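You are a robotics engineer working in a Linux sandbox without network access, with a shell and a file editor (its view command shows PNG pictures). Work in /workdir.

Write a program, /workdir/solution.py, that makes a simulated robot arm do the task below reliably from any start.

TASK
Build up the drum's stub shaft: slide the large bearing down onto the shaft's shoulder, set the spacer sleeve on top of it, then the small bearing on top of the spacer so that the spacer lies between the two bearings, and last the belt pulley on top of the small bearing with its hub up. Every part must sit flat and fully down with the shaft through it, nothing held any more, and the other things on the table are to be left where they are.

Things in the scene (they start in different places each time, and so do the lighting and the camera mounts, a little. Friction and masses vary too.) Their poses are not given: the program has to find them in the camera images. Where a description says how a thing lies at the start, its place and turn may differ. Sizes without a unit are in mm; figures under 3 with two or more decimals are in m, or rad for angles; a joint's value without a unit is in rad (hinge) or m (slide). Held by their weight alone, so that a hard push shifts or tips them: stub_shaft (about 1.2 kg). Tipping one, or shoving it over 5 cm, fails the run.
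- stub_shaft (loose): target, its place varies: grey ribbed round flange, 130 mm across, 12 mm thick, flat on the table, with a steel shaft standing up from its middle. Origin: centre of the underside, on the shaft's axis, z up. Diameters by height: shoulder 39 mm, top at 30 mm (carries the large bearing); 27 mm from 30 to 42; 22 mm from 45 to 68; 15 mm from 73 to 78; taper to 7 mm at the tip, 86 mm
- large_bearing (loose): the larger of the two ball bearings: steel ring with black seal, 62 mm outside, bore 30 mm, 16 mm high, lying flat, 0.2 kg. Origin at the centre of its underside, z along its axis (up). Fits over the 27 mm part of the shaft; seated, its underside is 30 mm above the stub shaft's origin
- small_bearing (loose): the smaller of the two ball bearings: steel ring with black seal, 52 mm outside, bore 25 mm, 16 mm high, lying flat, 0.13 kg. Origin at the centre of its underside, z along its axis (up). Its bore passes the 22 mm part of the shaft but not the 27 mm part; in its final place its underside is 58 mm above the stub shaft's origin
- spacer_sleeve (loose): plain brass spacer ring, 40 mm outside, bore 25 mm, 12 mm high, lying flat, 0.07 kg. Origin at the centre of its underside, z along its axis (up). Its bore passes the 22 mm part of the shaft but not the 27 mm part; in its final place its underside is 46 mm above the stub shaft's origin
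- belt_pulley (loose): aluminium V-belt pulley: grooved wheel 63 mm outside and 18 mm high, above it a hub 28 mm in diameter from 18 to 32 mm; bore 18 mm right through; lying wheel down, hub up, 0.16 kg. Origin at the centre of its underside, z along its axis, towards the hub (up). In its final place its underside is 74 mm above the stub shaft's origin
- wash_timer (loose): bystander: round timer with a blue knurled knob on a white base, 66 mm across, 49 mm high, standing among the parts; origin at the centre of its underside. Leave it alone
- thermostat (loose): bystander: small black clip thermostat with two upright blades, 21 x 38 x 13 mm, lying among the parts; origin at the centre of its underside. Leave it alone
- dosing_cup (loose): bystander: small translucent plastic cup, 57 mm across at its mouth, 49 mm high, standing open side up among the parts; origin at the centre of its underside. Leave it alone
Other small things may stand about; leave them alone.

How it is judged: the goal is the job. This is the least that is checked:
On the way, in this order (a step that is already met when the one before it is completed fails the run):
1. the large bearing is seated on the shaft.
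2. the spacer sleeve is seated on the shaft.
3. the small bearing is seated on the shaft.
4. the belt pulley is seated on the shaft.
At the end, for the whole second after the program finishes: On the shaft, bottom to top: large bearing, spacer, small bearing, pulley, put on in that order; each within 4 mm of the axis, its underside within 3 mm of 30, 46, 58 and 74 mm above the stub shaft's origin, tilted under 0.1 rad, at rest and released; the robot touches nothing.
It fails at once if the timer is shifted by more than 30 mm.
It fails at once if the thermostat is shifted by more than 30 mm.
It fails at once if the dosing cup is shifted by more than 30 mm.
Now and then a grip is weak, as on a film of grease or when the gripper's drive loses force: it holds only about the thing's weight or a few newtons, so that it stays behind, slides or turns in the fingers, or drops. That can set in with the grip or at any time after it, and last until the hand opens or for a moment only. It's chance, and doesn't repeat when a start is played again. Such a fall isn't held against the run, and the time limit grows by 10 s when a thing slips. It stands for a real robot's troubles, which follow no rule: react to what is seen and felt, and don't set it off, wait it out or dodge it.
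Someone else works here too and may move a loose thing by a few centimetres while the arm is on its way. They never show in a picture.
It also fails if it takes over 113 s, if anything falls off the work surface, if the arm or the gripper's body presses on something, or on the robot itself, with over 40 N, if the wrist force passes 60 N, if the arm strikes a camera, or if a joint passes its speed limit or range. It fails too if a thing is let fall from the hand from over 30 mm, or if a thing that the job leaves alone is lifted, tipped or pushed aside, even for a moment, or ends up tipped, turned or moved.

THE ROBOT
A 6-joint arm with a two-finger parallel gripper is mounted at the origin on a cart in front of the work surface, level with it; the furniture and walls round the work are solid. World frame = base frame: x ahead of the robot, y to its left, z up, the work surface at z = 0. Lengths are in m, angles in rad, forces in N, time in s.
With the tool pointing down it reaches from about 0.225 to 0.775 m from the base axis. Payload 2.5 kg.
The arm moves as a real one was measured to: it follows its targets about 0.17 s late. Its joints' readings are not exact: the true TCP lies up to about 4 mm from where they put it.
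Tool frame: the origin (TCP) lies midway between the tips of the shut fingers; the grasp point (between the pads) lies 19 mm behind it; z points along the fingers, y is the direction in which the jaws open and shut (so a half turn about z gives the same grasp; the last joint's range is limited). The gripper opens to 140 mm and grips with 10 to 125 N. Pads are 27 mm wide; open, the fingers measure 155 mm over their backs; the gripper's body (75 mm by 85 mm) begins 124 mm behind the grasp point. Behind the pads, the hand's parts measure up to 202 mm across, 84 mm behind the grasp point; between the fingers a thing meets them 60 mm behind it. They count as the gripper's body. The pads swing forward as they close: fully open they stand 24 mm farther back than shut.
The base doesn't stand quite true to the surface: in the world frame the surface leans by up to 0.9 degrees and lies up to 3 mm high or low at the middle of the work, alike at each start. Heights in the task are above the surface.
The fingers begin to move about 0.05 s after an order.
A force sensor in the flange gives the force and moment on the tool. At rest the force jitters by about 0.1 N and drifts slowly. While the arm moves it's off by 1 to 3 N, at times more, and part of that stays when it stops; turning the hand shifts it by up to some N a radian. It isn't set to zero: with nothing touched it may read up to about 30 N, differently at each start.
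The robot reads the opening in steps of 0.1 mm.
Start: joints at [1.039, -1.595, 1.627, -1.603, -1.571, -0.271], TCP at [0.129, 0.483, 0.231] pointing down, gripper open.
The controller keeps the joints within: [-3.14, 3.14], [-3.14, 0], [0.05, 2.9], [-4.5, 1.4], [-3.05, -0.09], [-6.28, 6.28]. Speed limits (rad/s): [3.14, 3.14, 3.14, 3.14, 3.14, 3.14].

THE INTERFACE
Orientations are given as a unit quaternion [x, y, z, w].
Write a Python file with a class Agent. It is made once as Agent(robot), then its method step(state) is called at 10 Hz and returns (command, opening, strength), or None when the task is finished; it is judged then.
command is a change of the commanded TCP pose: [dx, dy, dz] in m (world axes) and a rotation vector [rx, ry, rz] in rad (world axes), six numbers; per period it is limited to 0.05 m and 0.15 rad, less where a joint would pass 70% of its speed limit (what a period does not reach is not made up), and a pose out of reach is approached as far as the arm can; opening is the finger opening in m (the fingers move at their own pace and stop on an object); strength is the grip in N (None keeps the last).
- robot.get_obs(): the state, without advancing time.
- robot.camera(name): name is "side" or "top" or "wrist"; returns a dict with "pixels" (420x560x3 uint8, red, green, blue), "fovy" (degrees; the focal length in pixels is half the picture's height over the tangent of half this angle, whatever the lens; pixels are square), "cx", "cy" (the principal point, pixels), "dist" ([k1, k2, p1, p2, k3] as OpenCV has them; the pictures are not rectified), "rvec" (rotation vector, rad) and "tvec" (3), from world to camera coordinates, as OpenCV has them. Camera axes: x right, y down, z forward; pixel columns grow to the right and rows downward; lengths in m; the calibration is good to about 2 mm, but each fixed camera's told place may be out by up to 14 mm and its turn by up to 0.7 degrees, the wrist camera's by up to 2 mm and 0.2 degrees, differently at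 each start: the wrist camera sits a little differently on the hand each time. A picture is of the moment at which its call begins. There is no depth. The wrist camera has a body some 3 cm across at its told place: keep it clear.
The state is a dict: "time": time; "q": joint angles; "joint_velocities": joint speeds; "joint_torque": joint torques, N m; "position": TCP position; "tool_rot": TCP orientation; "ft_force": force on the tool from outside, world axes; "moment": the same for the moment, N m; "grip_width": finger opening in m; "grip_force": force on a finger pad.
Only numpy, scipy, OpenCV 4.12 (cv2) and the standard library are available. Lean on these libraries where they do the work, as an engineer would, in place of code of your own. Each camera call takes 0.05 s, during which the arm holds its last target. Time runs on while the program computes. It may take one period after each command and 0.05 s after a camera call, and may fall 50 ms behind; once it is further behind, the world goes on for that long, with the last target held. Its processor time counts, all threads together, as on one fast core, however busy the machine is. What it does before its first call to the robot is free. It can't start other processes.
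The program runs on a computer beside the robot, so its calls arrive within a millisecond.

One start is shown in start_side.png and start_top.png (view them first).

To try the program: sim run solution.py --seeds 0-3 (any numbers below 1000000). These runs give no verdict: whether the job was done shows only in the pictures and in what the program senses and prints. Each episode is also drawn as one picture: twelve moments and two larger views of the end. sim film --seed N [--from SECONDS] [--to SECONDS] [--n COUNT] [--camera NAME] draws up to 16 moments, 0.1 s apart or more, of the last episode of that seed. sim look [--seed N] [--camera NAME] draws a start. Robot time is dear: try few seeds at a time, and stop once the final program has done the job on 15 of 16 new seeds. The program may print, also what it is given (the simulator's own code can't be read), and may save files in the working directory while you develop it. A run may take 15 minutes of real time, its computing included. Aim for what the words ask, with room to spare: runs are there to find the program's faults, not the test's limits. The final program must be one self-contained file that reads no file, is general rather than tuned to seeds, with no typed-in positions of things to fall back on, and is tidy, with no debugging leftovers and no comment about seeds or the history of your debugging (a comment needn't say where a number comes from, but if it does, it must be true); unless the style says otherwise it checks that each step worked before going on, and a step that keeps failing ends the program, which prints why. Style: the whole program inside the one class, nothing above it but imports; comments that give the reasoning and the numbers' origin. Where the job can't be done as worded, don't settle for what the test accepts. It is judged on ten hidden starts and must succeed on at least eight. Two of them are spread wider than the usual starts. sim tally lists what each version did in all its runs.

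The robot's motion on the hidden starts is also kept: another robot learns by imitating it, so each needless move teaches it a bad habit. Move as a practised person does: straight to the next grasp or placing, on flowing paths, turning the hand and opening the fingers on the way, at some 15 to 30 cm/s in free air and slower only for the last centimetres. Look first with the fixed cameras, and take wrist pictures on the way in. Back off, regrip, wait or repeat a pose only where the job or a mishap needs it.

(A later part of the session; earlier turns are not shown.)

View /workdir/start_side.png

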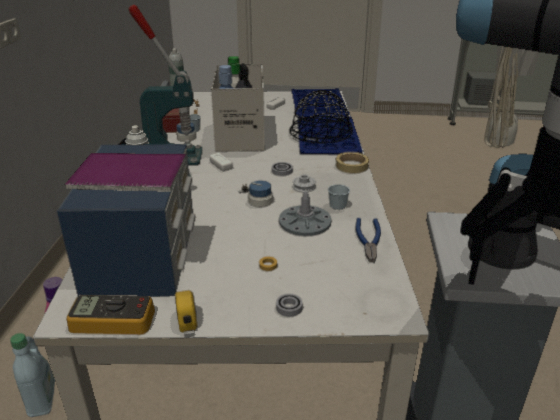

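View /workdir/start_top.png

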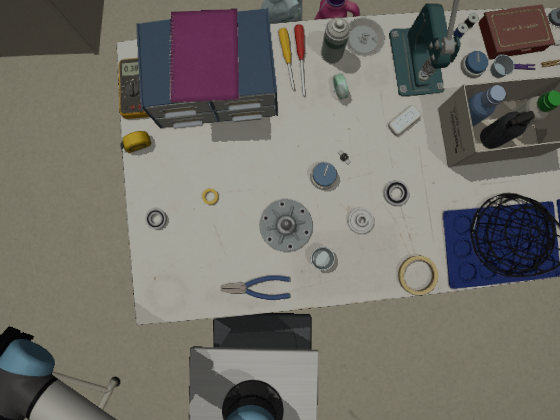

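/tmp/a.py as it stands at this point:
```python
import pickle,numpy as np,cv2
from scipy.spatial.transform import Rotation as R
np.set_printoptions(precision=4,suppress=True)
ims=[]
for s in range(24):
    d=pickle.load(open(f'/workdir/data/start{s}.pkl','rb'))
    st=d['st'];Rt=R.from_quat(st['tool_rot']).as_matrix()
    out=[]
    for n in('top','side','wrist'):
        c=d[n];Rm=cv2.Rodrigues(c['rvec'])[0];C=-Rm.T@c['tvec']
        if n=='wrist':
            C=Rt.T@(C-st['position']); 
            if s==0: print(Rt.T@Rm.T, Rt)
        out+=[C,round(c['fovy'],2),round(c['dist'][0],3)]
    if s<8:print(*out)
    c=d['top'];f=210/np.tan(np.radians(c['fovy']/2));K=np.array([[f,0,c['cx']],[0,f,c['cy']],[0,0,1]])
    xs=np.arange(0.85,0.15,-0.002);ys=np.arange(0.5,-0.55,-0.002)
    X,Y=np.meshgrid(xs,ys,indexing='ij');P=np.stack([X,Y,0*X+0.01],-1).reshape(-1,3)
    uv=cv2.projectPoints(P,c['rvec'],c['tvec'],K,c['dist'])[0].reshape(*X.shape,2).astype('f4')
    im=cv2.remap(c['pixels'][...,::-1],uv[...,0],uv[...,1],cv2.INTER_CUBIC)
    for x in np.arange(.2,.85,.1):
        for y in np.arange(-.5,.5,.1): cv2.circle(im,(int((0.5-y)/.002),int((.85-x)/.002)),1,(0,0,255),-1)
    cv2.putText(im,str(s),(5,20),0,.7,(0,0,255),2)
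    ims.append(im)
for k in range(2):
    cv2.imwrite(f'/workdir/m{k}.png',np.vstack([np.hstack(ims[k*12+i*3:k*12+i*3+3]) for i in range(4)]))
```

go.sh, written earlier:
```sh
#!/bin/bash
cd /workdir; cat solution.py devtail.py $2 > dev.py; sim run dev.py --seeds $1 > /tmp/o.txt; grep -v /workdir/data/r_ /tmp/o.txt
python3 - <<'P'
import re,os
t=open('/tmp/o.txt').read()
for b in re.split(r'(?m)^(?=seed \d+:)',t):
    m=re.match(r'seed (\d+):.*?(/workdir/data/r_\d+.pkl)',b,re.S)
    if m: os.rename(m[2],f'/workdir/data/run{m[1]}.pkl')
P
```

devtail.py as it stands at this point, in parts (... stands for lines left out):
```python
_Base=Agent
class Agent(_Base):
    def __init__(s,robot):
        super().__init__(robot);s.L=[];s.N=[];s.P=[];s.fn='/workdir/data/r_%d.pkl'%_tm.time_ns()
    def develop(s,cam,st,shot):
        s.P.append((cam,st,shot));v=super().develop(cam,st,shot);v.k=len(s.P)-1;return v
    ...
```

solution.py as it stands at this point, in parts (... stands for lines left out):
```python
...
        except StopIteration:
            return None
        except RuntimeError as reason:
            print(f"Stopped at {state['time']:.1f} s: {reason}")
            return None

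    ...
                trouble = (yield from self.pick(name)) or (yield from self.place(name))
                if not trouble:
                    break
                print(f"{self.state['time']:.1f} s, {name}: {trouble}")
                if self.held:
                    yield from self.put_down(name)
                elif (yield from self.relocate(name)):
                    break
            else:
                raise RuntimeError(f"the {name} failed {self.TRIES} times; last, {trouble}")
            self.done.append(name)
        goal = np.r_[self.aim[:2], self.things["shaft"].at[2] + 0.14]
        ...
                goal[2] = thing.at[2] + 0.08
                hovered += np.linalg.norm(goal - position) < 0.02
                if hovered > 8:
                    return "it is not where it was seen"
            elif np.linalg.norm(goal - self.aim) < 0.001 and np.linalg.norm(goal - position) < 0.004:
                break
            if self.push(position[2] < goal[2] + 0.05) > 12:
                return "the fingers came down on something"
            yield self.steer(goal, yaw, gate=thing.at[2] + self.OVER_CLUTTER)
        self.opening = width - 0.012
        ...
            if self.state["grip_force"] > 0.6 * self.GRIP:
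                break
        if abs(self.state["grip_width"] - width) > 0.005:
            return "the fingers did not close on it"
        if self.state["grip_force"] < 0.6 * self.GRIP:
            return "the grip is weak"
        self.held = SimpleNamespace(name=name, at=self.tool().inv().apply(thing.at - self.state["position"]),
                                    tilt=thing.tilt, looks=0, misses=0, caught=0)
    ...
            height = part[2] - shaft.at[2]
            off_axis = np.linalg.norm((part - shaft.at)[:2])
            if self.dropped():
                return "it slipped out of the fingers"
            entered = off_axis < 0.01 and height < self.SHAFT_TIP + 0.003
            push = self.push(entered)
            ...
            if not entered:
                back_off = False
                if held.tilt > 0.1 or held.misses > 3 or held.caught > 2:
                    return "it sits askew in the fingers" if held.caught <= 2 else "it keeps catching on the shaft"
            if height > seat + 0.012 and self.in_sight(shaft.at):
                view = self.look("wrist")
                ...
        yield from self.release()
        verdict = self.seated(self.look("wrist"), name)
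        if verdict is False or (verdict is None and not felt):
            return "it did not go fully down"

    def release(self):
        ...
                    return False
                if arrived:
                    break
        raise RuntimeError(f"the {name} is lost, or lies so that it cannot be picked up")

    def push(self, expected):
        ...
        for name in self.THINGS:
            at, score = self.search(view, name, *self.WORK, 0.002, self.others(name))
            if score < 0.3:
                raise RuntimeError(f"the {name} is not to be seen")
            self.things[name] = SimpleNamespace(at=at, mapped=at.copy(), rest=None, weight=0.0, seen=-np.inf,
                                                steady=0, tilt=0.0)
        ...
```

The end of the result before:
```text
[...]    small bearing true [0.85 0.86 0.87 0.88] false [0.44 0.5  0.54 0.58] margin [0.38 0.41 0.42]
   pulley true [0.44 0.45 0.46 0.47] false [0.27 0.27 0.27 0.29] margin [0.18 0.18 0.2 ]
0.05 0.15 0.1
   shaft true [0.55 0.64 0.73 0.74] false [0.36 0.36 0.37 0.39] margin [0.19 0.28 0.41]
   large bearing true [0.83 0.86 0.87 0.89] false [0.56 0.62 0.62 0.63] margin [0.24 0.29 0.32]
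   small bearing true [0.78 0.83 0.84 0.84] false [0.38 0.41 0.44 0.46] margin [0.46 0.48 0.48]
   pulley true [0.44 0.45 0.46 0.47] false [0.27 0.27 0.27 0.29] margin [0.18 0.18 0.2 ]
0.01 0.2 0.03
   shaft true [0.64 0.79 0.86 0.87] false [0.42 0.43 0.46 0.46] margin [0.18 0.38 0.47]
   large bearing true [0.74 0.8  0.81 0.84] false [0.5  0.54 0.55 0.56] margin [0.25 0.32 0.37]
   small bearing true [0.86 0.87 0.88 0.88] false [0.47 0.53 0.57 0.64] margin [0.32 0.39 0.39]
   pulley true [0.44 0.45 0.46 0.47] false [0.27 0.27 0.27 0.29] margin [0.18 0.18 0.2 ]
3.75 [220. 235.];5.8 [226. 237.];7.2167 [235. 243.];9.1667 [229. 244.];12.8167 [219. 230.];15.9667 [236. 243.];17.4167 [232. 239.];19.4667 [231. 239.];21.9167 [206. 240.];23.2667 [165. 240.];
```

```bash
cd /workdir; cp solution.py v1.py; cat > solution.py <<'E'
from types import SimpleNamespace

import cv2
import numpy as np
from scipy.ndimage import map_coordinates
from scipy.optimize import least_squares
from scipy.spatial.transform import Rotation


class Agent:
    """Stacks the large bearing, spacer, small bearing and pulley on the stub shaft.

    Everything in the job is round, so it is found by its circular edges. The top camera tells
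    roughly where things lie; the wrist camera measures them on the way in. While a part is
    carried, part and flange are measured in the same pictures, so that the errors of camera
    mount and joints (2 to 4 mm) cancel against the 1.5 mm that the bores leave free.

    The job is a generator that yields one motion command per period. Its steps return None when
    they worked, or else a sentence on what went wrong. Lengths are in m unless marked as mm.
    """

    ORDER = ("large bearing", "spacer", "small bearing", "pulley")

    # All in mm. Outer sizes, bores and seats are the task's; the seals' edges and the pulley's
    # turned line were measured in wrist pictures.
    #   width, tips  diameter that is gripped, and height of the finger tips above the underside:
    #                enough to stay off the table and the stack with 3 mm of error
    #   edges        circles (radius, height, sign, wall); sign is +1 if the picture gets brighter
    #                (for the spacer: more brassy) outwards; wall is +1 or -1 if the outline drops
    #                to the foot of the outer or inner wall on the side where that wall is in view
    #   hints        circles that help to recognise a thing but are too vague to measure it by
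    #   faint        step in log brightness per cell below which an edge counts for little
    #   sure         search score midway between the thing's and its rivals' in top pictures
    #   agree        share of the visible edge points that a fit must explain; the bearings need
    #                more, since the cup's dark wall can pass for half a seal
    THINGS = {
        "shaft": dict(radius=65, edges=[(65, 12, 1, 1)], faint=0.02, sure=0.5, agree=0.5),
        "large bearing": dict(radius=31, seat=30, width=62, tips=5, faint=0.15, sure=0.72, agree=0.7,
                              edges=[(19.6, 16, -1, 0), (26.4, 16, 1, 0)]),
        "small bearing": dict(radius=26, seat=58, width=52, tips=5, faint=0.1, sure=0.62, agree=0.7,
                              edges=[(17.2, 16, -1, 0), (21.3, 16, 1, 0)]),
        "pulley": dict(radius=31.5, seat=74, width=28, tips=22.5, faint=0.01, sure=0.36, agree=0.5,
                       edges=[(25.4, 18, -1, 0), (27.9, 18, 1, 0), (9, 32, 1, 0)],
                       hints=[(16, 18, 1, 0), (13.5, 32, -1, 0)]),
        "spacer": dict(radius=20, seat=46, width=40, tips=5, faint=0.04, sure=0.7, agree=0.5,
                       edges=[(12.5, 12, 1, -1), (20, 12, -1, 1)]),
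    }
    # The flange's six black bolt holes (measured in wrist pictures) are its sharpest marks.
    BOLT_CIRCLE, BOLT_HOLE, BOLT_HEIGHT = 0.053, 0.0045, 0.014

    # Heights above the table: the shaft's tip, just over the 49 mm of timer and cup, and travel.
    SHAFT_TIP, OVER_CLUTTER, CRUISE = 0.086, 0.055, 0.112
    SPEED, ACCEL = 0.27, 0.7
    TURN_SPEED, TURN_ACCEL = 0.93, 2.5  # a period with a picture lasts 0.15 s and allows 0.15 rad
    # Ten times the heaviest part's weight, yet so light that a part which catches on the shaft
    # slides in the fingers before the wrist is overloaded.
    GRIP = 20.0
    PLAY = 0.010  # gap between each open finger and the part
    TRIES = 6  # for each part
    PATIENCE = 30.0  # s for one try, five times what it usually takes

    # Middle and half sizes of the area searched in the top picture: what the arm reaches ahead.
    WORK = np.array([0.5, 0.0, 0.0]), np.array([0.28, 0.55])
    # The obstacle map covers that area and the hand's width around it.
    MAP_CORNER, MAP_CELL, MAP_SIZE = np.array([0.0, -0.68]), 0.004, (240, 340)

    def __init__(self, robot):
        cv2.setNumThreads(1)  # all threads' time is charged, so more of them only add overhead
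        self.robot = robot
        self.job = self.build()
        self.deadline = np.inf
        self.things, self.done, self.held = {}, [], None
        self.map_shift = np.zeros(3)  # from the top camera's places to the wrist camera's
        self.forces = []
        self.velocity, self.turn_rate, self.jump, self.idle = np.zeros(3), 0.0, np.zeros(3), 0

    def step(self, state):
        self.state, self.dt = state, 0.1
        try:
            if state["time"] > self.deadline:
                raise RuntimeError(f"the arm makes no headway with the {self.ORDER[len(self.done)]}")
            return next(self.job), self.opening, self.GRIP
        except StopIteration:
            return None
        except RuntimeError as reason:
            print(f"Stopped at {state['time']:.1f} s: {reason}")
            return None

    # ------------------------------------------------------------------ the job

    def build(self):
        self.aim = np.array(self.state["position"], float)  # the commanded TCP, ahead of the arm
        self.home = self.aim.copy()
        tool_x = self.tool().apply([1, 0, 0])
        self.yaw = np.arctan2(tool_x[1], tool_x[0])
        self.opening = self.state["grip_width"]
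        self.survey()
        for name in self.ORDER:
            for _ in range(self.TRIES):
                self.deadline = self.state["time"] + self.PATIENCE
                trouble = (yield from self.pick(name)) or (yield from self.place(name))
                if not trouble:
                    break
                print(f"{self.state['time']:.1f} s, {name}: {trouble}")
                if self.held:
                    yield from self.put_down(name)
                if (yield from self.relocate(name)):
                    break
            else:
                raise RuntimeError(f"the {name} failed {self.TRIES} times; last, {trouble}")
            self.done.append(name)
        self.deadline = np.inf
        goal = np.r_[self.aim[:2], self.things["shaft"].at[2] + 0.135]  # 3 cm over the pulley's hub
        while abs(goal[2] - self.aim[2]) > 0.001:
            yield self.steer(goal, self.yaw)

    def pick(self, name):
        """Flies to the part while tracking it, comes down round it and closes the fingers."""
        spec, thing, shaft = self.THINGS[name], self.things[name], self.things["shaft"]
        width, planned_for, hovered = spec["width"] / 1000, None, 0
        if thing.seen < 0:
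            thing.at = self.on_table(thing.at)
        while True:
            position = self.state["position"]
            if self.in_sight(thing.at):
                self.track(self.look("wrist"), name)
            if planned_for is None or np.linalg.norm((thing.at - planned_for)[:2]) > 0.008:
                planned_for, yaw = thing.at.copy(), self.choose_yaw(name, thing.at)
            # The next part may be the narrower one: leave the stack before closing in for it.
            if position[2] > shaft.at[2] + self.SHAFT_TIP or np.linalg.norm((position - shaft.at)[:2]) > 0.02:
                self.opening = width + 2 * self.PLAY
            axis = np.array([0, 0, 1.0]) if thing.axis is None else thing.axis
            goal = thing.at + axis * (spec["tips"] / 1000 + 0.005) - [0, 0, 0.005 + self.setback(width)]
            if not self.confirmed(thing):
                goal[2] = thing.at[2] + 0.08
                hovered += np.linalg.norm(goal - position) < 0.02
                if hovered > 8:
                    thing.not_at.append((thing.at - self.map_shift, 0.03))
                    return "it is not where it was seen"
            elif (np.linalg.norm(goal - self.aim) < 0.001 and np.linalg.norm(goal - position) < 0.004
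                  and self.state["grip_width"] > width + self.PLAY):
                break  # the arm makes up its last 4 mm while the fingers start to close
            if self.push(position[2] < thing.at[2] + self.OVER_CLUTTER) > 12 and self.velocity[2] < 0:
                thing.bad_yaws.append(yaw)
                self.halt()
                return "the fingers came down on something"
            yield self.steer(goal, yaw, gate=thing.at[2] + self.OVER_CLUTTER)

        self.opening = width - 0.012  # the fingers reach this only if the part is gone
        for _ in range(4):
            yield self.steer(goal, yaw)
            if self.state["grip_force"] > 0.6 * self.GRIP:
                break
        if abs(self.state["grip_width"] - width) > 0.005:
            return "the fingers did not close on it"
        if self.state["grip_force"] < 0.6 * self.GRIP:
            return "the grip is weak"
        self.held = SimpleNamespace(name=name, at=self.tool().inv().apply(thing.at - self.state["position"]),
                                    tilt=np.arccos(axis[2]), looks=0, misses=0)

    def place(self, name):
        """Carries the part over the shaft, slides it down until it bears, and lets go."""
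        shaft, held, seat = self.things["shaft"], self.held, self.THINGS[name]["seat"] / 1000
        yaw, hovered, caught, back_off = self.choose_yaw("shaft", shaft.at), 0, 0, False
        while True:
            if self.dropped():
                return "it slipped out of the fingers"
            part = self.state["position"] + self.tool().apply(held.at)
            height = part[2] - shaft.at[2]
            entered = np.linalg.norm((part - shaft.at)[:2]) < 0.01 and height < self.SHAFT_TIP + 0.003
            push = self.push(entered)
            if not entered:
                back_off = False
                if caught > 2:
                    return "it keeps catching on the shaft"
                if held.tilt > 0.1 or held.misses > 4:  # a bearing jams in its play at about 0.18 rad
                    return "it sits askew in the fingers"
                if height > self.OVER_CLUTTER and self.in_sight(shaft.at):
                    view = self.look("wrist")
                    self.check_hold(view)
                    self.track(view, "shaft")
            elif not back_off:
                # The force is off by up to 3 N in motion; the seat's height is known to about 1 mm.
                felt = push > 3.5 and height < seat + 0.003
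                if felt or height < seat - 0.003:
                    break
                if push > 7:
                    caught, back_off, shaft.steady = caught + 1, True, 0
                    self.halt()
            goal = self.seat(name) - [0, 0, 0.004] - self.tool(yaw).apply(held.at)
            # Arm and fingers give only 0.1 mm per N, so the seat is met at no more than 1 cm/s.
            sink = np.clip(3.5 * (self.aim[2] - goal[2] - 0.005), 0.01, 0.1)
            if back_off or not (entered or self.confirmed(shaft)):
                goal[2] += self.CRUISE - seat
                hovered += np.linalg.norm(goal - self.aim) < 0.005
                if hovered > 15:
                    raise RuntimeError("the shaft is not where it was seen")
            yield self.steer(goal, yaw, gate=shaft.at[2] + self.SHAFT_TIP + 0.008, slack=0.002, sink=sink)

        yield from self.release(part)
        seen = self.seated(self.look("wrist"), name)
        if not (felt if seen is None else seen):
            return "it did not go fully down"

    def release(self, at):
        name, self.held = self.held.name, None
        width = self.THINGS[name]["width"] / 1000
        self.things[name].at, self.opening = at, width + 2 * self.PLAY
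        self.halt()
        goal = self.aim.copy()
        while self.state["grip_width"] < width + 0.004:
            yield self.steer(goal, self.yaw)

    def dropped(self):
        # Squeezed parts read up to 3 mm under their size; empty fingers close by 12 mm.
        if self.state["grip_width"] > self.THINGS[self.held.name]["width"] / 1000 - 0.006:
            return False
        self.things[self.held.name].at, self.held = np.array(self.state["position"]), None
        return True

    def push(self, touch_possible):
        """Upward force on the tool, counted from its last readings in free air."""
        if not touch_possible or not self.forces:
            self.forces = self.forces[-6:] + [self.state["ft_force"][2]]
        return self.state["ft_force"][2] - np.median(self.forces)

    # ------------------------------------------------------------------ mishaps

    def put_down(self, name):
        """Sets a badly held part back in its first place, where the table levels it."""
        spot = self.on_table(self.things[name].mapped + self.map_shift)
        yaw = self.choose_yaw(name, spot)
        goal = spot + [0, 0, self.THINGS[name]["tips"] / 1000]
        while np.linalg.norm(goal - self.state["position"]) > 0.002:
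            if self.dropped():
                return
            above = self.aim[2] - goal[2]
            if self.push(above < 0.04 and self.velocity[2] <= 0) > 10:
                break
            # A tilted part hangs low by up to its radius, so the last 4 cm go slowly.
            yield self.steer(goal, yaw, gate=spot[2] + 0.08, sink=np.clip(3 * (above - 0.03), 0.025, 0.14))
        yield from self.release(spot)

    def relocate(self, name):
        """Finds a part again, moving only as far as it takes. True if it has seated itself."""
        thing, sure = self.things[name], self.THINGS[name]["sure"]
        self.opening = self.THINGS[name]["width"] / 1000 + 2 * self.PLAY
        guess = self.on_table(thing.at)
        behind = guess - self.tool().apply([0.03, 0, 0])  # keeps the spot out from under the fingers
        for goal, reach in ((behind + [0, 0, self.CRUISE], 0.08), (behind + [0, 0, 0.22], 0.2), (self.home, 0)):
            arrived = False
            while not arrived:
                arrived = np.linalg.norm(goal - self.state["position"]) < 0.005
                if reach and (arrived or reach < 0.1 and np.linalg.norm(self.velocity[:2]) < 0.15):
                    view = self.look("wrist")
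                    if self.seated(view, name):
                        return True
                    found = self.find(view, name, guess, reach, self.others(name))
                    if found and abs(found.at[2] - self.on_table(found.at)[2]) < 0.008:
                        return self.restart(thing, found.at, view.time)
                    found = arrived and self.find_on_flange(view, name)
                    if found:
                        return self.restart(thing, found.at, view.time, found.axis)
                if arrived:  # it may have rolled far; at home the arm hides nothing from above
                    taken = self.others(name, whole=True) + thing.not_at
                    at, score = self.search(self.look("top"), name, *self.WORK, 0.002, taken)
                    if score > sure:
                        return self.restart(thing, at + self.map_shift, -np.inf)
                yield self.steer(goal, self.yaw, gate=goal[2])
        raise RuntimeError(f"the {name} is lost, or lies so that it cannot be picked up")

    @staticmethod
    def restart(thing, at, seen, axis=None):
        if not 0.225 < np.hypot(*at[:2]) < 0.775:
            raise RuntimeError("a part has come to lie out of reach")
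        thing.at, thing.axis, thing.seen, thing.weight, thing.steady = at, axis, seen, 0.0, 1
        return False

    def find_on_flange(self, view, name):
        """Looks for a part that hangs on the shaft, or leans outwards on the flange or its ribs."""
        shaft, seat, up = self.things["shaft"].at, self.seat(name), np.array([0, 0, 1.0])
        guesses = [(seat + up * rise, up, 0.01) for rise in (0.008, 0.02)]
        for angle in np.arange(8) * np.pi / 4:
            out = np.array([np.cos(angle), np.sin(angle), 0])
            guesses += [(shaft + out * far + up * high, up * np.cos(tilt) + out * np.sin(tilt), 0.025)
                        for far, high, tilt in ((0.065, 0.012, 0.2), (0.055, 0.02, 0.5))]
        finds = [(self.find(view, name, near, reach, axis=axis), near) for near, axis, reach in guesses]
        finds = [found for found, near in finds if found and abs(found.at[2] - near[2]) < 0.012]
        return max(finds, key=lambda found: found.cover, default=None)

    # ------------------------------------------------------------------ motion

    def tool(self, yaw=None):
        """The tool's present orientation, or the one pointing straight down at a given yaw."""
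        if yaw is None:
            return Rotation.from_quat(self.state["tool_rot"])
        return Rotation.from_euler("xz", [np.pi, yaw])

    @staticmethod
    def setback(width):
        """How far the tips stand behind the TCP: 100 mm links that give the stated 24 mm at 140."""
        return 0.1 * (1 - np.sqrt(1 - (width / 0.2 - 0.049) ** 2))

    def braking(self, gap, top_speed, accel):
        """The highest speed for this period from which one can still stop within the gap."""
        half = accel * self.dt / 2
        return min(top_speed, gap / self.dt, np.sqrt(half ** 2 + 2 * accel * gap) - half)

    def halt(self):
        """Takes back the lead that the command has over the lagging arm."""
        self.jump = self.state["position"] - self.aim
        self.aim = np.array(self.state["position"], float)
        self.velocity, self.turn_rate = np.zeros(3), 0.0

    def steer(self, goal, yaw, gate=-np.inf, slack=0.004, sink=0.14):
        """One period of an arch: up, across and down, blended, and replanned as the goal shifts.

        The lowest point of hand and part passes the height `gate` just as it comes within `slack`
        of the goal's vertical, and goes on down at no more than `sink`.
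        """
        dt, shaft = self.dt, self.things["shaft"].at
        if self.idle > 8:  # long at rest: forget whatever part of a command the arm did not reach
            self.aim, self.idle = np.array(self.state["position"], float), 0
        hang = 0.0
        if self.held:
            hang = self.held.at[2] + self.THINGS[self.held.name]["radius"] / 1000 * np.sin(self.held.tilt)
        gap, turn = goal[:2] - self.aim[:2], yaw - self.yaw
        far = max(np.linalg.norm(gap), 1e-9)

        # Sideways and round, but only when clear of what stands there. The fingers are 4 cm out.
        near_shaft = np.linalg.norm(self.aim[:2] + 0.25 * self.velocity[:2] - shaft[:2]) < 0.07
        clear = shaft[2] + (self.SHAFT_TIP if near_shaft else self.OVER_CLUTTER - 0.01)
        free = far + 0.04 * abs(turn) < slack or self.aim[2] - hang > clear
        heading, share = gap, -self.aim[:2] @ gap / far ** 2
        if 0 < share < 1 and far > 0.1:  # bend round the base, inside 0.225 m the arm cannot follow
            nearest = self.aim[:2] + share * gap
            heading = gap + nearest * max(0.28 / np.linalg.norm(nearest) - 1, 0) / max(share, 0.2)
        wish = heading / max(np.linalg.norm(heading), 1e-9) * self.braking(far, self.SPEED, 0.7 * self.ACCEL)
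        change = wish * free - self.velocity[:2]
        self.velocity[:2] += change * min(1, self.ACCEL * dt / max(np.linalg.norm(change), 1e-9))
        pace = np.clip(1.3 * abs(turn) / max(far / self.SPEED, dt), 0.3, self.TURN_SPEED)  # spread over the way
        wish = np.sign(turn) * self.braking(abs(turn), pace, 0.7 * self.TURN_ACCEL) * free
        self.turn_rate += np.clip(wish - self.turn_rate, -self.TURN_ACCEL * dt, self.TURN_ACCEL * dt)

        # Height: even braking sideways and even sinking make a square-root funnel over the goal.
        left = np.linalg.norm(gap - self.velocity[:2] * dt) + 0.04 * abs(turn - self.turn_rate * dt) - slack
        level = goal[2]
        if left > 0:
            cruise = shaft[2] + self.CRUISE + hang
            cruise = np.clip(self.aim[2], cruise, cruise + 0.2 * left)
            level = max(level, min(cruise, max(gate, clear + 0.005) + hang + 0.2 * np.sqrt(left)))
        rise = level - self.aim[2]
        if rise > 0:
            wish = self.braking(rise, 0.18, 0.7 * self.ACCEL)
        else:
            wish = -min(-rise / dt, self.braking(self.aim[2] - goal[2], sink, 0.4 * self.ACCEL))
        self.velocity[2] += np.clip(wish - self.velocity[2], -self.ACCEL * dt, self.ACCEL * dt)

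        self.aim += self.velocity * dt
        self.yaw += self.turn_rate * dt
        self.idle = self.idle + 1 if np.linalg.norm(self.velocity) < 0.002 else 0
        move, self.jump = self.velocity * dt + self.jump, np.zeros(3)
        return np.r_[move, 0, 0, self.turn_rate * dt]

    def choose_yaw(self, name, at):
        """The parts are round, so take the least turn that keeps fingers and hand in the clear."""
        thing = self.things[name]
        low, tall = self.clutter(name, at)
        jaw = self.THINGS[self.held.name if self.held else name]["width"] / 2000 + self.PLAY

        def patch(x, y):
            return np.dstack(np.meshgrid(np.linspace(*x, 5), np.linspace(*y, 7))).reshape(-1, 2)

        def overlap(layer, points, centre, yaw):
            world = centre[:2] + points @ np.array([[np.cos(yaw), np.sin(yaw)], [-np.sin(yaw), np.cos(yaw)]])
            cells = (world - self.map_shift[:2] - self.MAP_CORNER) / self.MAP_CELL
            return map_coordinates(layer, cells.T[::-1], order=1, mode="nearest").mean()

        # Footprints in the tool frame, from the hand's stated sizes plus a few mm for map errors.
        finger = patch((-0.014, 0.014), (jaw - 0.004, jaw + 0.012))
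        knuckles = patch((-0.025, 0.025), (-jaw - 0.045, jaw + 0.045))
        camera = patch((0.06, 0.1), (-0.02, 0.02))
        outward = np.arctan2(at[1], at[0])
        natural = self.yaw + outward - np.arctan2(self.aim[1], self.aim[0])  # the last joint rests

        def cost(yaw):
            total = 0.3 * (yaw - natural) ** 2 + 0.6 * np.linalg.norm((at - self.aim)[:2]) * (yaw - outward) ** 2
            for along, weight in ((0.5, 5), (0.75, 5), (1, 20)):
                total += weight * overlap(tall, knuckles, self.aim + along * (at - self.aim),
                                          self.yaw + along * (yaw - self.yaw))
            if name != "shaft":  # over the flange the fingers have room and the camera rides high
                total += 40 * overlap(low, np.r_[finger, -finger], at, yaw) + 2 * overlap(tall, camera, at, yaw)
            if thing.axis is not None and not self.held:  # grip a leaning part by its level diameter
                total += 1000 * (thing.axis[:2] @ [-np.sin(yaw), np.cos(yaw)]) ** 2
            return total + sum(10 * np.cos(yaw - bad) ** 8 for bad in thing.bad_yaws)

        choices = natural + np.radians(np.arange(-180, 181, 5))
        return min(choices[abs(choices - outward) < 1.6], key=cost)

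    def clutter(self, name, at):
        """Soft maps, from the first top picture, of what the fingers and the knuckles must miss."""
        def disc(centre, radius):
            return np.linalg.norm(self.map_grid - centre[:2], axis=-1) < radius

        def apart(colour):
            difference = self.map - colour
            light = difference.mean(-1)
            return light, np.linalg.norm(difference - light[..., None], axis=-1)

        # Coloured or black is surely a thing. Grey may be a shadow: it counts for nothing if the
        # part itself lies in it, and for little if it joins on to the part.
        here, radius = at - self.map_shift, self.THINGS[name]["radius"] / 1000
        light, tint = apart(self.table_colour)
        solid = (tint > 0.16) | (light < -0.95)
        marked = solid | (abs(light) > 0.13)
        light, tint = apart(np.median(self.map[disc(here, radius + 0.025) & ~disc(here, radius + 0.008)], axis=0))
        marked &= solid | (abs(light) > 0.08) | (tint > 0.05)
        floor = cv2.morphologyEx((marked & self.open_ground).astype(np.uint8), cv2.MORPH_OPEN, np.ones((9, 9)))
        marked &= cv2.dilate(floor, np.ones((7, 7))) == 0
        labels = cv2.connectedComponents((marked | disc(here, radius)).astype(np.uint8))[1]
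        weight = np.where(np.isin(labels, labels[disc(here, 0.01)]) & ~solid, 0.15, 1.0)

        # The job's own things count where they are now, not where the picture shows them.
        for other, thing in self.things.items():
            marked &= ~disc(thing.mapped, self.THINGS[other]["radius"] / 1000 + 0.005)
        low = marked * weight
        for centre, size in self.others(name, whole=True):
            low[disc(centre - self.map_shift, size)] = 1
        # What is over 9 cm across is furniture and may be high enough to meet the knuckles.
        tall = cv2.morphologyEx(marked.astype(np.uint8), cv2.MORPH_CLOSE, np.ones((3, 3)))
        tall = cv2.morphologyEx(tall, cv2.MORPH_OPEN, cv2.getStructuringElement(cv2.MORPH_ELLIPSE, (23, 23)))
        return cv2.GaussianBlur(low, None, 1.7), cv2.GaussianBlur(tall.astype(float), None, 3)

    # ------------------------------------------------------------------ where things are

    def survey(self):
        """Finds everything in one top picture; what is found first cannot be mistaken again."""
        view = self.look("top")
        for name in self.THINGS:
            at, score = self.search(view, name, *self.WORK, 0.002, self.others(name, whole=True))
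            if score < 0.6 * self.THINGS[name]["sure"]:
                raise RuntimeError(f"the {name} is not to be seen")
            self.things[name] = SimpleNamespace(
                at=at, axis=None,  # best estimate; the axis is known only for a leaning part
                mapped=at.copy(), rest=None,  # on the table, by the top and by the wrist camera
                seen=-np.inf, steady=0, weight=0.0,  # last sighting, how many agree, their worth
                not_at=[], bad_yaws=[])  # what has been tried in vain
        self.map = self.plan_view(view, view.colour, self.MAP_CORNER, self.MAP_CELL, self.MAP_SIZE, 0.01)
        self.map_grid = self.MAP_CORNER + self.MAP_CELL * np.dstack(np.meshgrid(*map(np.arange, self.MAP_SIZE)))
        spots = np.array([thing.at[:2] for thing in self.things.values()])
        among = ((self.map_grid > spots.min(0) - 0.06) & (self.map_grid < spots.max(0) + 0.06)).all(-1)
        self.table_colour = np.median(self.map[among], axis=0)
        # Only table and floor are smooth over more than 0.06 square metres.
        smooth = cv2.morphologyEx(cv2.blur(self.map, (2, 2)), cv2.MORPH_GRADIENT, np.ones((3, 3))).max(-1) < 0.1
        _, labels, stats, _ = cv2.connectedComponentsWithStats(smooth.astype(np.uint8), connectivity=4)
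        self.open_ground = smooth & (stats[labels, cv2.CC_STAT_AREA] * self.MAP_CELL ** 2 > 0.06)
        self.dt = 0.1  # the arm has stood still so far

    def others(self, name, whole=False):
        """Discs taken by the job's other things. A fallen part can lie on the flange's outer half."""
        return [(thing.at, min(self.THINGS[other]["radius"] / 1000, np.inf if whole else 0.035))
                for other, thing in self.things.items()
                if other != name and other not in self.done and not (self.held and self.held.name == other)]

    def track(self, view, name):
        """Updates a thing's place from a wrist picture; it may have been moved by some cm."""
        thing = self.things[name]
        taken = self.others(name) if thing.axis is None else ()
        found = self.find(view, name, thing.at, 0.012, taken, thing.axis) if thing.steady else None
        found = found or self.find(view, name, thing.at, 0.08, taken, thing.axis)
        if not found:
            return
        # Depth comes from apparent size, so a thing of another size shows up at a wrong height.
        if abs(found.at[2] - (self.on_table(found.at) if thing.axis is None else thing.at)[2]) > 0.014:
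            return
        # Depth is the weak direction: average it, near pictures counting most, then follow the ray.
        ray = found.at - view.eye
        weight = found.cover ** 2 / (ray @ ray) ** 2
        thing.weight += weight
        z = thing.at[2] + (found.at[2] - thing.at[2]) * weight / thing.weight
        at = view.eye + ray * (z - view.eye[2]) / ray[2]
        moved = np.linalg.norm((at - thing.at)[:2])
        if moved < 0.002 and thing.steady:
            at[:2] = (at[:2] + thing.at[:2]) / 2
        if all(other.rest is None for other in self.things.values()):
            # The first sighting shows the top camera's error, which all the other places share.
            self.map_shift = np.r_[(at - thing.mapped)[:2], 0]
            for other in self.things.values():
                other.at = other.mapped + self.map_shift
        thing.steady = thing.steady + 1 if moved < 0.005 else 1
        thing.at, thing.seen = at, view.time
        if thing.axis is None:
            thing.rest = at
        else:
            thing.axis = found.axis

    def confirmed(self, thing):
        """The hand goes down only on two agreeing sightings, the last of them fresh."""
        return thing.steady >= 2 and self.state["time"] - thing.seen < 0.7

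    def check_hold(self, view):
        """Measures how the part sits in the fingers, which centre it one way only and may slip."""
        held = self.held
        found = self.find(view, held.name, view.tcp + view.tool.apply(held.at), 0.008, axis=np.array([0, 0, 1.0]))
        held.misses = 0 if found else held.misses + 1
        if found:
            held.looks += 1
            change = view.tool.inv().apply(found.at - view.tcp) - held.at
            held.at = held.at + change / (1 if np.linalg.norm(change) > 0.002 else min(held.looks, 2))
            held.tilt = np.arccos(found.axis[2])

    def seated(self, view, name):
        """Whether the part is on its seat by the task's limits; None if it is not made out there."""
        found = self.find(view, name, self.seat(name), 0.008, axis=np.array([0, 0, 1.0]))
        if not found:
            return None
        off = found.at - self.seat(name)
        return bool(np.hypot(*off[:2]) < 0.004 and abs(off[2]) < 0.003 and found.axis[2] > np.cos(0.1))

    def plane(self):
        """The table's two slopes and height, from the things measured on it (good to 1 mm each).

        The stated lean and offset, about 0.01 rad and 4 mm, serve as a prior around level.
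        """
        rests = np.array([thing.rest for thing in self.things.values() if thing.rest is not None]).reshape(-1, 3)
        rows = np.r_[np.c_[(rests - self.WORK[0])[:, :2], np.ones(len(rests))] / 0.001,
                     np.diag([1 / 0.01, 1 / 0.01, 1 / 0.004])]
        return np.linalg.lstsq(rows, np.r_[rests[:, 2] / 0.001, 0, 0, 0], rcond=None)[0]

    def on_table(self, at):
        return np.r_[at[:2], self.plane() @ np.r_[(at - self.WORK[0])[:2], 1]]

    def seat(self, name):
        """Where the part belongs. The shaft leans with the table, by up to 1 mm at its top."""
        height = self.THINGS[name]["seat"] / 1000
        return self.things["shaft"].at + np.r_[-self.plane()[:2] * height, height]

    # ------------------------------------------------------------------ pictures

    def look(self, camera):
        """A picture with its geometry. On a log scale an edge is as strong in shadow as in light."""
        state, shot = self.robot.get_obs(), self.robot.camera(camera)
        self.dt = 0.15
        pixels = shot["pixels"]
        focal = pixels.shape[0] / 2 / np.tan(np.radians(shot["fovy"]) / 2)
        rot, tvec = cv2.Rodrigues(np.asarray(shot["rvec"], float))[0], np.asarray(shot["tvec"], float)
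        colour = np.log(pixels.astype(np.float32) + 12)  # the 12 keeps the noise in black parts small
        return SimpleNamespace(
            K=np.array([[focal, 0, shot["cx"]], [0, focal, shot["cy"]], [0, 0, 1]]),
            dist=np.asarray(shot["dist"], float), rot=rot, tvec=tvec, eye=-rot.T @ tvec,
            pixels=pixels, colour=colour, grey=colour @ np.float32([1 / 3] * 3),
            yellow=colour @ np.float32([0.5, 0.5, -1]),
            on_hand=camera == "wrist", time=state["time"], width=state["grip_width"],
            tcp=np.asarray(state["position"]), tool=Rotation.from_quat(state["tool_rot"]))

    def in_sight(self, at):
        """Whether a wrist picture is worth its time. The camera looks in from the tool's +x side."""
        x, y, _ = self.tool().inv().apply(at - self.state["position"])
        return (-0.02 < x < 0.15 and abs(y) < 0.17) or np.hypot(x, y) < 0.08

    def visible(self, view, points, name):
        """Which points are in the wrist picture, not behind the fingers or another, held part."""
        if not view.on_hand:
            return np.ones(points.shape[:-1], bool)
        seen = points @ view.rot.T + view.tvec
        pixel = seen[..., :2] / seen[..., 2:] * view.K[0, 0] + view.K[:2, 2]
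        rows, columns = view.grey.shape
        ok = (pixel > 4).all(-1) & (pixel < [columns - 5, rows - 25]).all(-1)  # the palm fills the last rows
        axes = view.tool.as_matrix()
        eye, local = (view.eye - view.tcp) @ axes, (points - view.tcp) @ axes

        def crossing(z):
            share = np.minimum((z - eye[2]) / (local[..., 2:] - eye[2]), 1)
            return eye[:2] + (local[..., :2] - eye[:2]) * share

        tip = crossing(0.0)
        ok &= (tip[..., 0] > 0.017) | (abs(tip[..., 1]) < view.width / 2 - 0.003)
        if self.held and self.held.name != name:
            reach = self.THINGS[self.held.name]["radius"] / 1000 + 0.002
            for z in (0.0, 0.016):
                ok &= np.linalg.norm(crossing(self.held.at[2] - z) - self.held.at[:2], axis=-1) > reach
        return ok

    @staticmethod
    def plan_view(view, image, corner, cell, size, z):
        """The picture as seen from straight above, true to scale at height z."""
        to_camera = view.rot @ np.array([[cell, 0, corner[0]], [0, cell, corner[1]], [0, 0, z]])
        to_camera[:, 2] += view.tvec
        maps = cv2.initUndistortRectifyMap(view.K, view.dist, np.linalg.inv(to_camera), np.eye(3), size, cv2.CV_32FC1)
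        return cv2.remap(image, *maps, cv2.INTER_CUBIC, borderMode=cv2.BORDER_REPLICATE)

    @staticmethod
    def sample(view, image, points):
        pixels = cv2.projectPoints(points.reshape(-1, 3), cv2.Rodrigues(view.rot)[0], view.tvec, view.K, view.dist)[0]
        return map_coordinates(image, pixels[:, 0].T[::-1], float, order=1, mode="nearest").reshape(points.shape[:-1])

    @staticmethod
    def wall_shows(view, centre, normals, radius, wall):
        return wall * (normals @ (view.eye - centre)[:2] - radius) > 0

    def find(self, view, name, near, reach, taken=(), axis=None):
        """Searches, then measures. Given a guess of its axis, the thing's tilt is measured too."""
        turn = Rotation.identity() if axis is None else Rotation.align_vectors([axis], [[0, 0, 1]])[0]
        back = turn.inv()
        # The same picture, in a world tipped about `near` so that the guessed axis stands upright.
        upright = SimpleNamespace(**vars(view))
        upright.eye, upright.tcp = near + back.apply([view.eye - near, view.tcp - near])
        upright.rot, upright.tool = view.rot @ turn.as_matrix(), back * view.tool
        upright.tvec = -upright.rot @ upright.eye
        cell = 0.0015 if name == "shaft" or reach > 0.1 else 0.001
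        at, score = self.search(upright, name, near, reach, cell, taken)
        found = self.fit(upright, name, at, 0.01 if axis is None else 0.1) if score > 0.3 else None
        if not found or found.share < self.THINGS[name]["agree"] or found.cover < 0.28:  # under two bolt holes
            return None
        found.at, found.axis = near + turn.apply(found.at - near), turn.apply(found.axis)
        return found

    def search(self, view, name, centre, reach, cell, taken=()):
        """The place within reach where the picture's gradients best follow the thing's circles."""
        spec = self.THINGS[name]
        circles = spec["edges"] + spec.get("hints", [])
        half = np.ceil((np.broadcast_to(reach, 2) + spec["radius"] / 1000) / cell).astype(int) + 3
        corner, size = centre[:2] - half * cell, tuple(int(n) for n in 2 * half + 1)
        grid = corner + cell * np.dstack(np.meshgrid(*map(np.arange, size)))
        layers = {}

        def layer(height):
            if height not in layers:
                z = centre[2] + height / 1000
                plan = self.plan_view(view, view.yellow if name == "spacer" else view.grey, corner, cell, size, z)
                gx, gy = (cv2.Sobel(plan, cv2.CV_32F, *order, scale=1 / 8) for order in ((1, 0), (0, 1)))
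                ok = self.visible(view, np.dstack([grid, np.full(plan.shape, z)]), name).astype(np.float32)
                scale = ok / np.sqrt(gx ** 2 + gy ** 2 + spec["faint"] ** 2)
                layers[height] = gx * scale, gy * scale, ok
            return layers[height]

        votes = in_view = 0
        for radius, height, sign, wall in circles:
            r = radius / 1000 / cell
            y, x = np.mgrid[-int(r + 2):int(r + 2) + 1, -int(r + 2):int(r + 2) + 1]
            ring = np.clip(1 - abs(np.hypot(x, y) - r), 0, 1)
            ring /= ring.sum() * len(circles)
            cos, sin = np.cos(np.arctan2(y, x)), np.sin(np.arctan2(y, x))
            foot = self.wall_shows(view, centre, np.dstack([cos, sin]), radius / 1000, wall)
            for h, arc in ((height, ring * ~foot), (0, ring * foot)):
                if arc.any():
                    gx, gy, ok = layer(h)
                    votes = votes + sign * (cv2.filter2D(gx, -1, arc * cos) + cv2.filter2D(gy, -1, arc * sin))
                    in_view = in_view + (cv2.filter2D(ok, -1, arc) if view.on_hand else arc.sum())
        score = votes / np.maximum(in_view, 0.5)  # up to half of it may be hidden at no cost
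        score[(abs(grid - centre[:2]) > reach).any(-1)] = -1
        for at, radius in taken:
            score[np.hypot(grid[..., 0] - at[0], grid[..., 1] - at[1]) < radius] = -1
        best = np.unravel_index(np.argmax(score), score.shape)
        return np.r_[grid[best], centre[2]], float(score[best])

    def outline(self, view, name, at):
        """Edge points to measure, as arrays of their circle's centre, normal, radius and sign."""
        def circle(count):
            angle = np.arange(count) * 2 * np.pi / count
            return np.c_[np.cos(angle), np.sin(angle), 0 * angle]

        rows = []
        if name == "shaft":  # try the flange's turn in steps of 2 degrees for dark holes in light washers
            holes = self.BOLT_CIRCLE * circle(180) + [0, 0, self.BOLT_HEIGHT]
            washer = self.sample(view, view.grey, at + holes[:, None] + 1.35 * self.BOLT_HOLE * circle(8))
            dark = washer.min(1) - self.sample(view, view.grey, at + holes)
            dark = np.clip(dark, 0, 0.5) * self.visible(view, at + holes, name)
            for hole in holes[np.argmax(dark.reshape(6, 30).sum(0))::30]:
                rows += [(hole, normal, self.BOLT_HOLE, 1) for normal in circle(12)]
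        else:
            for radius, height, sign, wall in self.THINGS[name]["edges"]:
                normals = circle(int(2.5 * radius))
                foot = self.wall_shows(view, at, normals[:, :2], radius / 1000, wall)
                rows += [((0, 0, 0 if low else height / 1000), normal, radius / 1000, sign)
                         for normal, low in zip(normals, foot)]
        return [np.array(column, float) for column in zip(*rows)]

    def edge_profile(self, view, name, points):
        """Relative brightness along each row of points, or for the spacer how brassy it is."""
        if name != "spacer":
            brightness = np.exp(self.sample(view, view.grey, points))
            return brightness / brightness.mean(1, keepdims=True)
        # In linear light (gamma 2.2) the blurred outline stays put whatever lies behind it; the
        # root evens out the lit top against the dim walls.
        red, green, blue = (self.sample(view, view.pixels[..., i], points) ** 2.2 for i in range(3))
        warm, cast = (red + green) / 2, np.exp(2.2 * np.median(view.yellow[::8, ::8]))
        return (warm - cast * blue) / np.sqrt((warm + 100) * (warm.mean(1, keepdims=True) + 100))

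    def fit(self, view, name, at, tilt_sd):
        """Fits the thing's circles to sub-pixel edge points; their known size gives the depth."""
        centres, normals, radii, signs = self.outline(view, name, at)
        pixel = np.linalg.norm(at - view.eye) / view.K[0, 0]
        # Shift, rotation vector, and how much blur widens the dark parts; with their prior spreads.
        pose, prior = np.zeros(7), np.array([0.1, 0.1, 0.01, tilt_sd, tilt_sd, 0.1, 0.0004])

        def misfit(p):  # in units of the edge points' scatter, about a third of a pixel
            axes = cv2.Rodrigues(p[3:6])[0]
            eye, ray = (view.eye - at - p[:3]) @ axes - centres[good], rays @ axes
            hit = eye[:, :2] - ray[:, :2] * (eye[:, 2] / ray[:, 2])[:, None]
            return (np.hypot(*hit.T) - radii[good] - signs[good] * p[6]) / (0.35 * pixel)

        def residuals(p):  # a Cauchy loss against shadow edges, for the points but not for the prior
            error = misfit(p)
            return np.r_[np.sign(error) * np.sqrt(np.log1p(error ** 2)), p / prior]

        for window in (3.5, 2.0):  # pixels to either side of the expected edge
            offsets = np.arange(-window - 0.5, window + 0.51, 0.5) * pixel
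            local = centres[:, None] + normals[:, None] * (radii[:, None] + offsets)[..., None]
            points = at + pose[:3] + local @ cv2.Rodrigues(pose[3:6])[0].T
            profile = self.edge_profile(view, name, points)
            slope = (profile[:, 2:] - profile[:, :-2]) * signs[:, None]
            each, peak = np.arange(len(slope)), np.clip(slope.argmax(1), 1, slope.shape[1] - 2)
            before, top, after = (slope[each, peak + k] for k in (-1, 0, 1))
            shown = self.visible(view, points[:, [2, -3]], name).all(1)
            good = shown & (top > min(0.6 * self.THINGS[name]["faint"], 0.03)) & (top >= before) & (top > after)
            if good.sum() < 16:
                return None
            nudge = (before - after)[good] / (2 * (before - 2 * top + after)[good])  # the parabola's peak
            rays = points[each, peak + 1][good] + nudge[:, None] * (points[:, 1] - points[:, 0])[good] - view.eye
            pose = least_squares(residuals, pose, method="lm", x_scale=prior.clip(max=0.01),
                                 xtol=1e-3, ftol=1e-3, max_nfev=120).x
        agree = int((abs(misfit(pose)) < 2).sum())
        return SimpleNamespace(at=at + pose[:3], axis=cv2.Rodrigues(pose[3:6])[0][:, 2],
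                               share=agree / shown.sum(), cover=agree / len(shown))
E
cat > devtail.py <<'E'

import pickle as _pk, time as _tm
_Base=Agent
class _Rob:
    def __init__(s,r,P): s.r=r;s.P=P
    def get_obs(s): s.o=s.r.get_obs();return s.o
    def camera(s,n): c=s.r.camera(n);s.P.append((n,s.o,c));return c
class Agent(_Base):
    def __init__(s,robot):
        s.L=[];s.N=[];s.P=[];super().__init__(_Rob(robot,s.P));s.fn='/workdir/data/r_%d.pkl'%_tm.time_ns();s.lat=0
    def search(s,*a,**k): s._s=super().search(*a,**k);s._f=None;return s._s
    def fit(s,*a,**k): s._f=super().fit(*a,**k);return s._f
    def find(s,view,name,near,reach,*a,**k):
        r=super().find(view,name,near,reach,*a,**k)
        s.N.append((view.time,name,len(s.P)-1,near.copy(),s._s[0],s._s[1],s._f and dict(vars(s._f),bias=0),s.held and (s.held.name,s.held.at.copy())));return r
    def release(s,at):
        n=s.held.name;F=np.array([l[0]['ft_force'] for l in s.L[-30:]]);Z=np.array([l[0]['position'][2] for l in s.L[-30:]]);i=int(np.argmax(Z+np.arange(len(Z))*2e-4))
        s.msg='%.1f %s: stop %.1f mm, push %.1f, side %.1f'%(s.state['time'],n,(at-s.seat(n))[2]*1000,s.push(True),np.linalg.norm(F[-6:-1,:2].mean(0)-F[i:i+4,:2].mean(0)))
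        yield from super().release(at)
    def seated(s,view,name):
        r=super().seated(view,name);f=s._f
        if getattr(s,'msg',0) or r: print(getattr(s,'msg','') or '%.1f self-seated'%s.state['time'],'| seen',r,f and ((f.at-s.seat(name))*1000).round(1),f and 'tilt %.3f sh %.2f'%(np.arccos(f.axis[2]),f.share));s.msg=''
        return r
    def step(s,st):
        t=_tm.process_time()
        try: r=super().step(st)
        except Exception:
            import traceback;traceback.print_exc();r=None
        s.L.append((st,s.aim.copy(),s.yaw,s.opening,_tm.process_time()-t))
        if r is None or st['time']>100:
            print('END %.1f'%st['time'],len(s.done),'plane',(s.plane()*1000).round(1),'shift',(s.map_shift[:2]*1000).round(0))
            _pk.dump((s.L,s.N,[(a,b,dict(c,pixels=cv2.imencode('.png',c['pixels'])[1])) for a,b,c in s.P[:190]]),open(s.fn,'wb'));print(s.fn);return None
        return r
E
sed -i 's/grep -v \/workdir\/data\/r_ \/tmp\/o.txt/grep -v -e \/workdir\/data\/r_ -e printed: -e " drawn," \/tmp\/o.txt | sed "s\/(forces smoothed[^)]*)\/\/"; grep drawn \/tmp\/o.txt | head -1/' go.sh
./go.sh 4-11
```

```text
seed 4: ran (25.87 s, 0.57 s of it while the program computed)
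  peaks : {'wrist_N': 15.4, 'joint_speed': 0.23}
    7.5 large bearing: stop 0.3 mm, push 10.7, side 0.5 | seen True [ 0.7 -0.3  1. ] tilt 0.010 sh 0.91
    12.9 spacer: stop -0.6 mm, push 14.2, side 0.3 | seen True [ 0.4 -0.3 -0.8] tilt 0.021 sh 0.77
    18.5 small bearing: stop 0.4 mm, push 5.5, side 0.4 | seen True [ 0.4 -0.3  0.6] tilt 0.013 sh 0.99
    23.7 pulley: stop 0.2 mm, push 13.6, side 0.7 | seen True [ 0.4 -0.5  0.3] tilt 0.027 sh 0.90
    END 24.2 4 plane [ 4.6 -5.3 -1.7] shift [12. -1.]
seed 5: ran (54.13 s, 0.78 s of it while the program computed)
  peaks : {'wrist_N': 21.59, 'joint_speed': 0.24}
    7.0 large bearing: stop 0.5 mm, push 7.8, side 0.3 | seen True [ 0.3 -0.   0.8] tilt 0.005 sh 0.91
    12.6 s, spacer: it sits askew in the fingers
    16.9 spacer: stop -43.2 mm, push -0.1, side 0.3 | seen None None None
    19.6 s, spacer: it sits askew in the fingers
    23.9 spacer: stop -42.0 mm, push -0.7, side 0.9 | seen None None None
    26.8 s, spacer: it sits askew in the fingers
    31.1 spacer: stop -42.4 mm, push 0.3, side 1.6 | seen None None None
    33.6 s, spacer: it sits askew in the fingers
    38.0 spacer: stop -42.3 mm, push 0.1, side 0.5 | seen None None None
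    40.9 s, spacer: it sits askew in the fingers
    45.2 spacer: stop -42.2 mm, push 1.0, side 0.6 | seen None None None
    47.7 s, spacer: it sits askew in the fingers
    52.1 spacer: stop -42.5 mm, push 21.4, side 0.2 | seen None None None
    Stopped at 52.2 s: the spacer failed 6 times; last, it sits askew in the fingers
    END 52.2 1 plane [-0.  -8.3 -0.7] shift [1. 2.]
seed 6: ran (27.5 s, 0.75 s of it while the program computed)
  peaks : {'wrist_N': 17.61, 'joint_speed': 0.25}
    8.2 large bearing: stop 0.1 mm, push 15.9, side 0.4 | seen True [ 0.6 -0.2  0.6] tilt 0.004 sh 0.94
    13.7 spacer: stop -3.1 mm, push 0.7, side 0.3 | seen True [-0.5 -0.1 -1.5] tilt 0.034 sh 0.58
    19.0 small bearing: stop 0.3 mm, push 16.1, side 0.3 | seen True [ 0.8 -0.2  0.7] tilt 0.007 sh 1.00
    25.3 pulley: stop -0.0 mm, push 11.6, side 0.5 | seen True [0.4 0.3 0.5] tilt 0.026 sh 0.98
    END 25.9 4 plane [ 6.5 -6.   1.1] shift [-2. 10.]
seed 7: ran (28.21 s, 0.61 s of it while the program computed)
  peaks : {'wrist_N': 13.5, 'joint_speed': 0.28}
    8.2 large bearing: stop 0.5 mm, push 6.6, side 0.6 | seen True [ 0.2 -0.2  0.4] tilt 0.021 sh 0.92
    13.9 spacer: stop 0.3 mm, push 9.3, side 0.8 | seen True [ 0.6 -0.   0.9] tilt 0.010 sh 0.82
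    20.6 small bearing: stop 0.0 mm, push 14.0, side 0.3 | seen True [0.9 0.  0.8] tilt 0.017 sh 0.96
    26.0 pulley: stop 0.7 mm, push 8.4, side 0.2 | seen True [ 0.4 -0.2  0.5] tilt 0.025 sh 0.87
    END 26.6 4 plane [ 5.7 -9.8 -0.4] shift [-6.  6.]
seed 8: ran (29.38 s, 0.88 s of it while the program computed)
  peaks : {'wrist_N': 14.61, 'joint_speed': 0.23}; upsets: ['large_bearing was moved 16 mm at 3.6 s']
    8.8 large bearing: stop 0.5 mm, push 13.2, side 0.2 | seen True [ 0.5 -0.   0.6] tilt 0.014 sh 0.92
    15.0 spacer: stop 0.3 mm, push 13.6, side 0.0 | seen True [ 0.2 -0.3 -0.3] tilt 0.032 sh 0.73
    20.2 small bearing: stop 0.5 mm, push 4.6, side 0.2 | seen True [ 0.2 -0.1  0.7] tilt 0.022 sh 0.99
    27.1 pulley: stop 1.0 mm, push 12.2, side 0.4 | seen True [ 0.4 -0.3  1.4] tilt 0.025 sh 0.91
    END 27.6 4 plane [ 6.4 -6.4 -0.3] shift [-3. 12.]
seed 9: ran (26.66 s, 0.61 s of it while the program computed)
  peaks : {'wrist_N': 13.8, 'joint_speed': 0.25}; upsets: ['large_bearing was moved 22 mm at 2.8 s']
    7.3 large bearing: stop 0.3 mm, push 13.1, side 0.3 | seen True [ 0.5 -0.2  0.5] tilt 0.008 sh 0.92
    13.1 spacer: stop 0.6 mm, push 7.9, side 0.1 | seen True [-0.1 -0.1 -0.2] tilt 0.011 sh 0.58
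    19.0 small bearing: stop 0.7 mm, push 8.9, side 0.5 | seen True [ 0.5 -0.1  0.9] tilt 0.009 sh 1.00
    24.6 pulley: stop 0.6 mm, push 11.4, side 0.3 | seen True [ 0.8 -0.1  1.1] tilt 0.042 sh 0.83
    END 25.1 4 plane [ 4.2 -5.6 -0.4] shift [-15.  -5.]
seed 10: ran (27.26 s, 0.66 s of it while the program computed)
  peaks : {'wrist_N': 17.71, 'joint_speed': 0.22}
    7.2 large bearing: stop -0.3 mm, push 9.8, side 0.4 | seen True [ 0.5 -0.2  0.2] tilt 0.023 sh 0.94
    12.8 spacer: stop 0.2 mm, push 16.0, side 0.5 | seen True [ 0.4 -0.1  0.1] tilt 0.033 sh 0.87
    18.3 small bearing: stop -0.3 mm, push 9.4, side 0.5 | seen True [ 0.6 -0.1  0.1] tilt 0.024 sh 1.00
    25.1 pulley: stop -0.4 mm, push 4.9, side 0.1 | seen True [0.4 0.  0.2] tilt 0.022 sh 0.96
    END 25.6 4 plane [ 4.2 -5.7 -1.5] shift [-1. -0.]
seed 11: ran (23.7 s, 0.85 s of it while the program computed)
  peaks : {'wrist_N': 18.0, 'joint_speed': 0.22}
    6.5 large bearing: stop 0.9 mm, push 12.0, side 0.2 | seen True [ 0.5 -0.3  1.1] tilt 0.013 sh 0.90
    12.2 spacer: stop 0.0 mm, push 10.6, side 0.2 | seen True [ 0.  -0.3  0.3] tilt 0.027 sh 0.75
    16.9 small bearing: stop 1.1 mm, push 16.8, side 1.2 | seen True [ 0.6 -0.2  1.3] tilt 0.012 sh 1.00
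    21.4 pulley: stop 0.6 mm, push 17.2, side 0.5 | seen True [ 0.3 -0.3  0.3] tilt 0.032 sh 0.80
    END 22.0 4 plane [ 2.3 -5.5 -1.7] shift [14. -1.]
8 run
seed 4 drawn, picture: /workdir/pics/film_53_4.png
```

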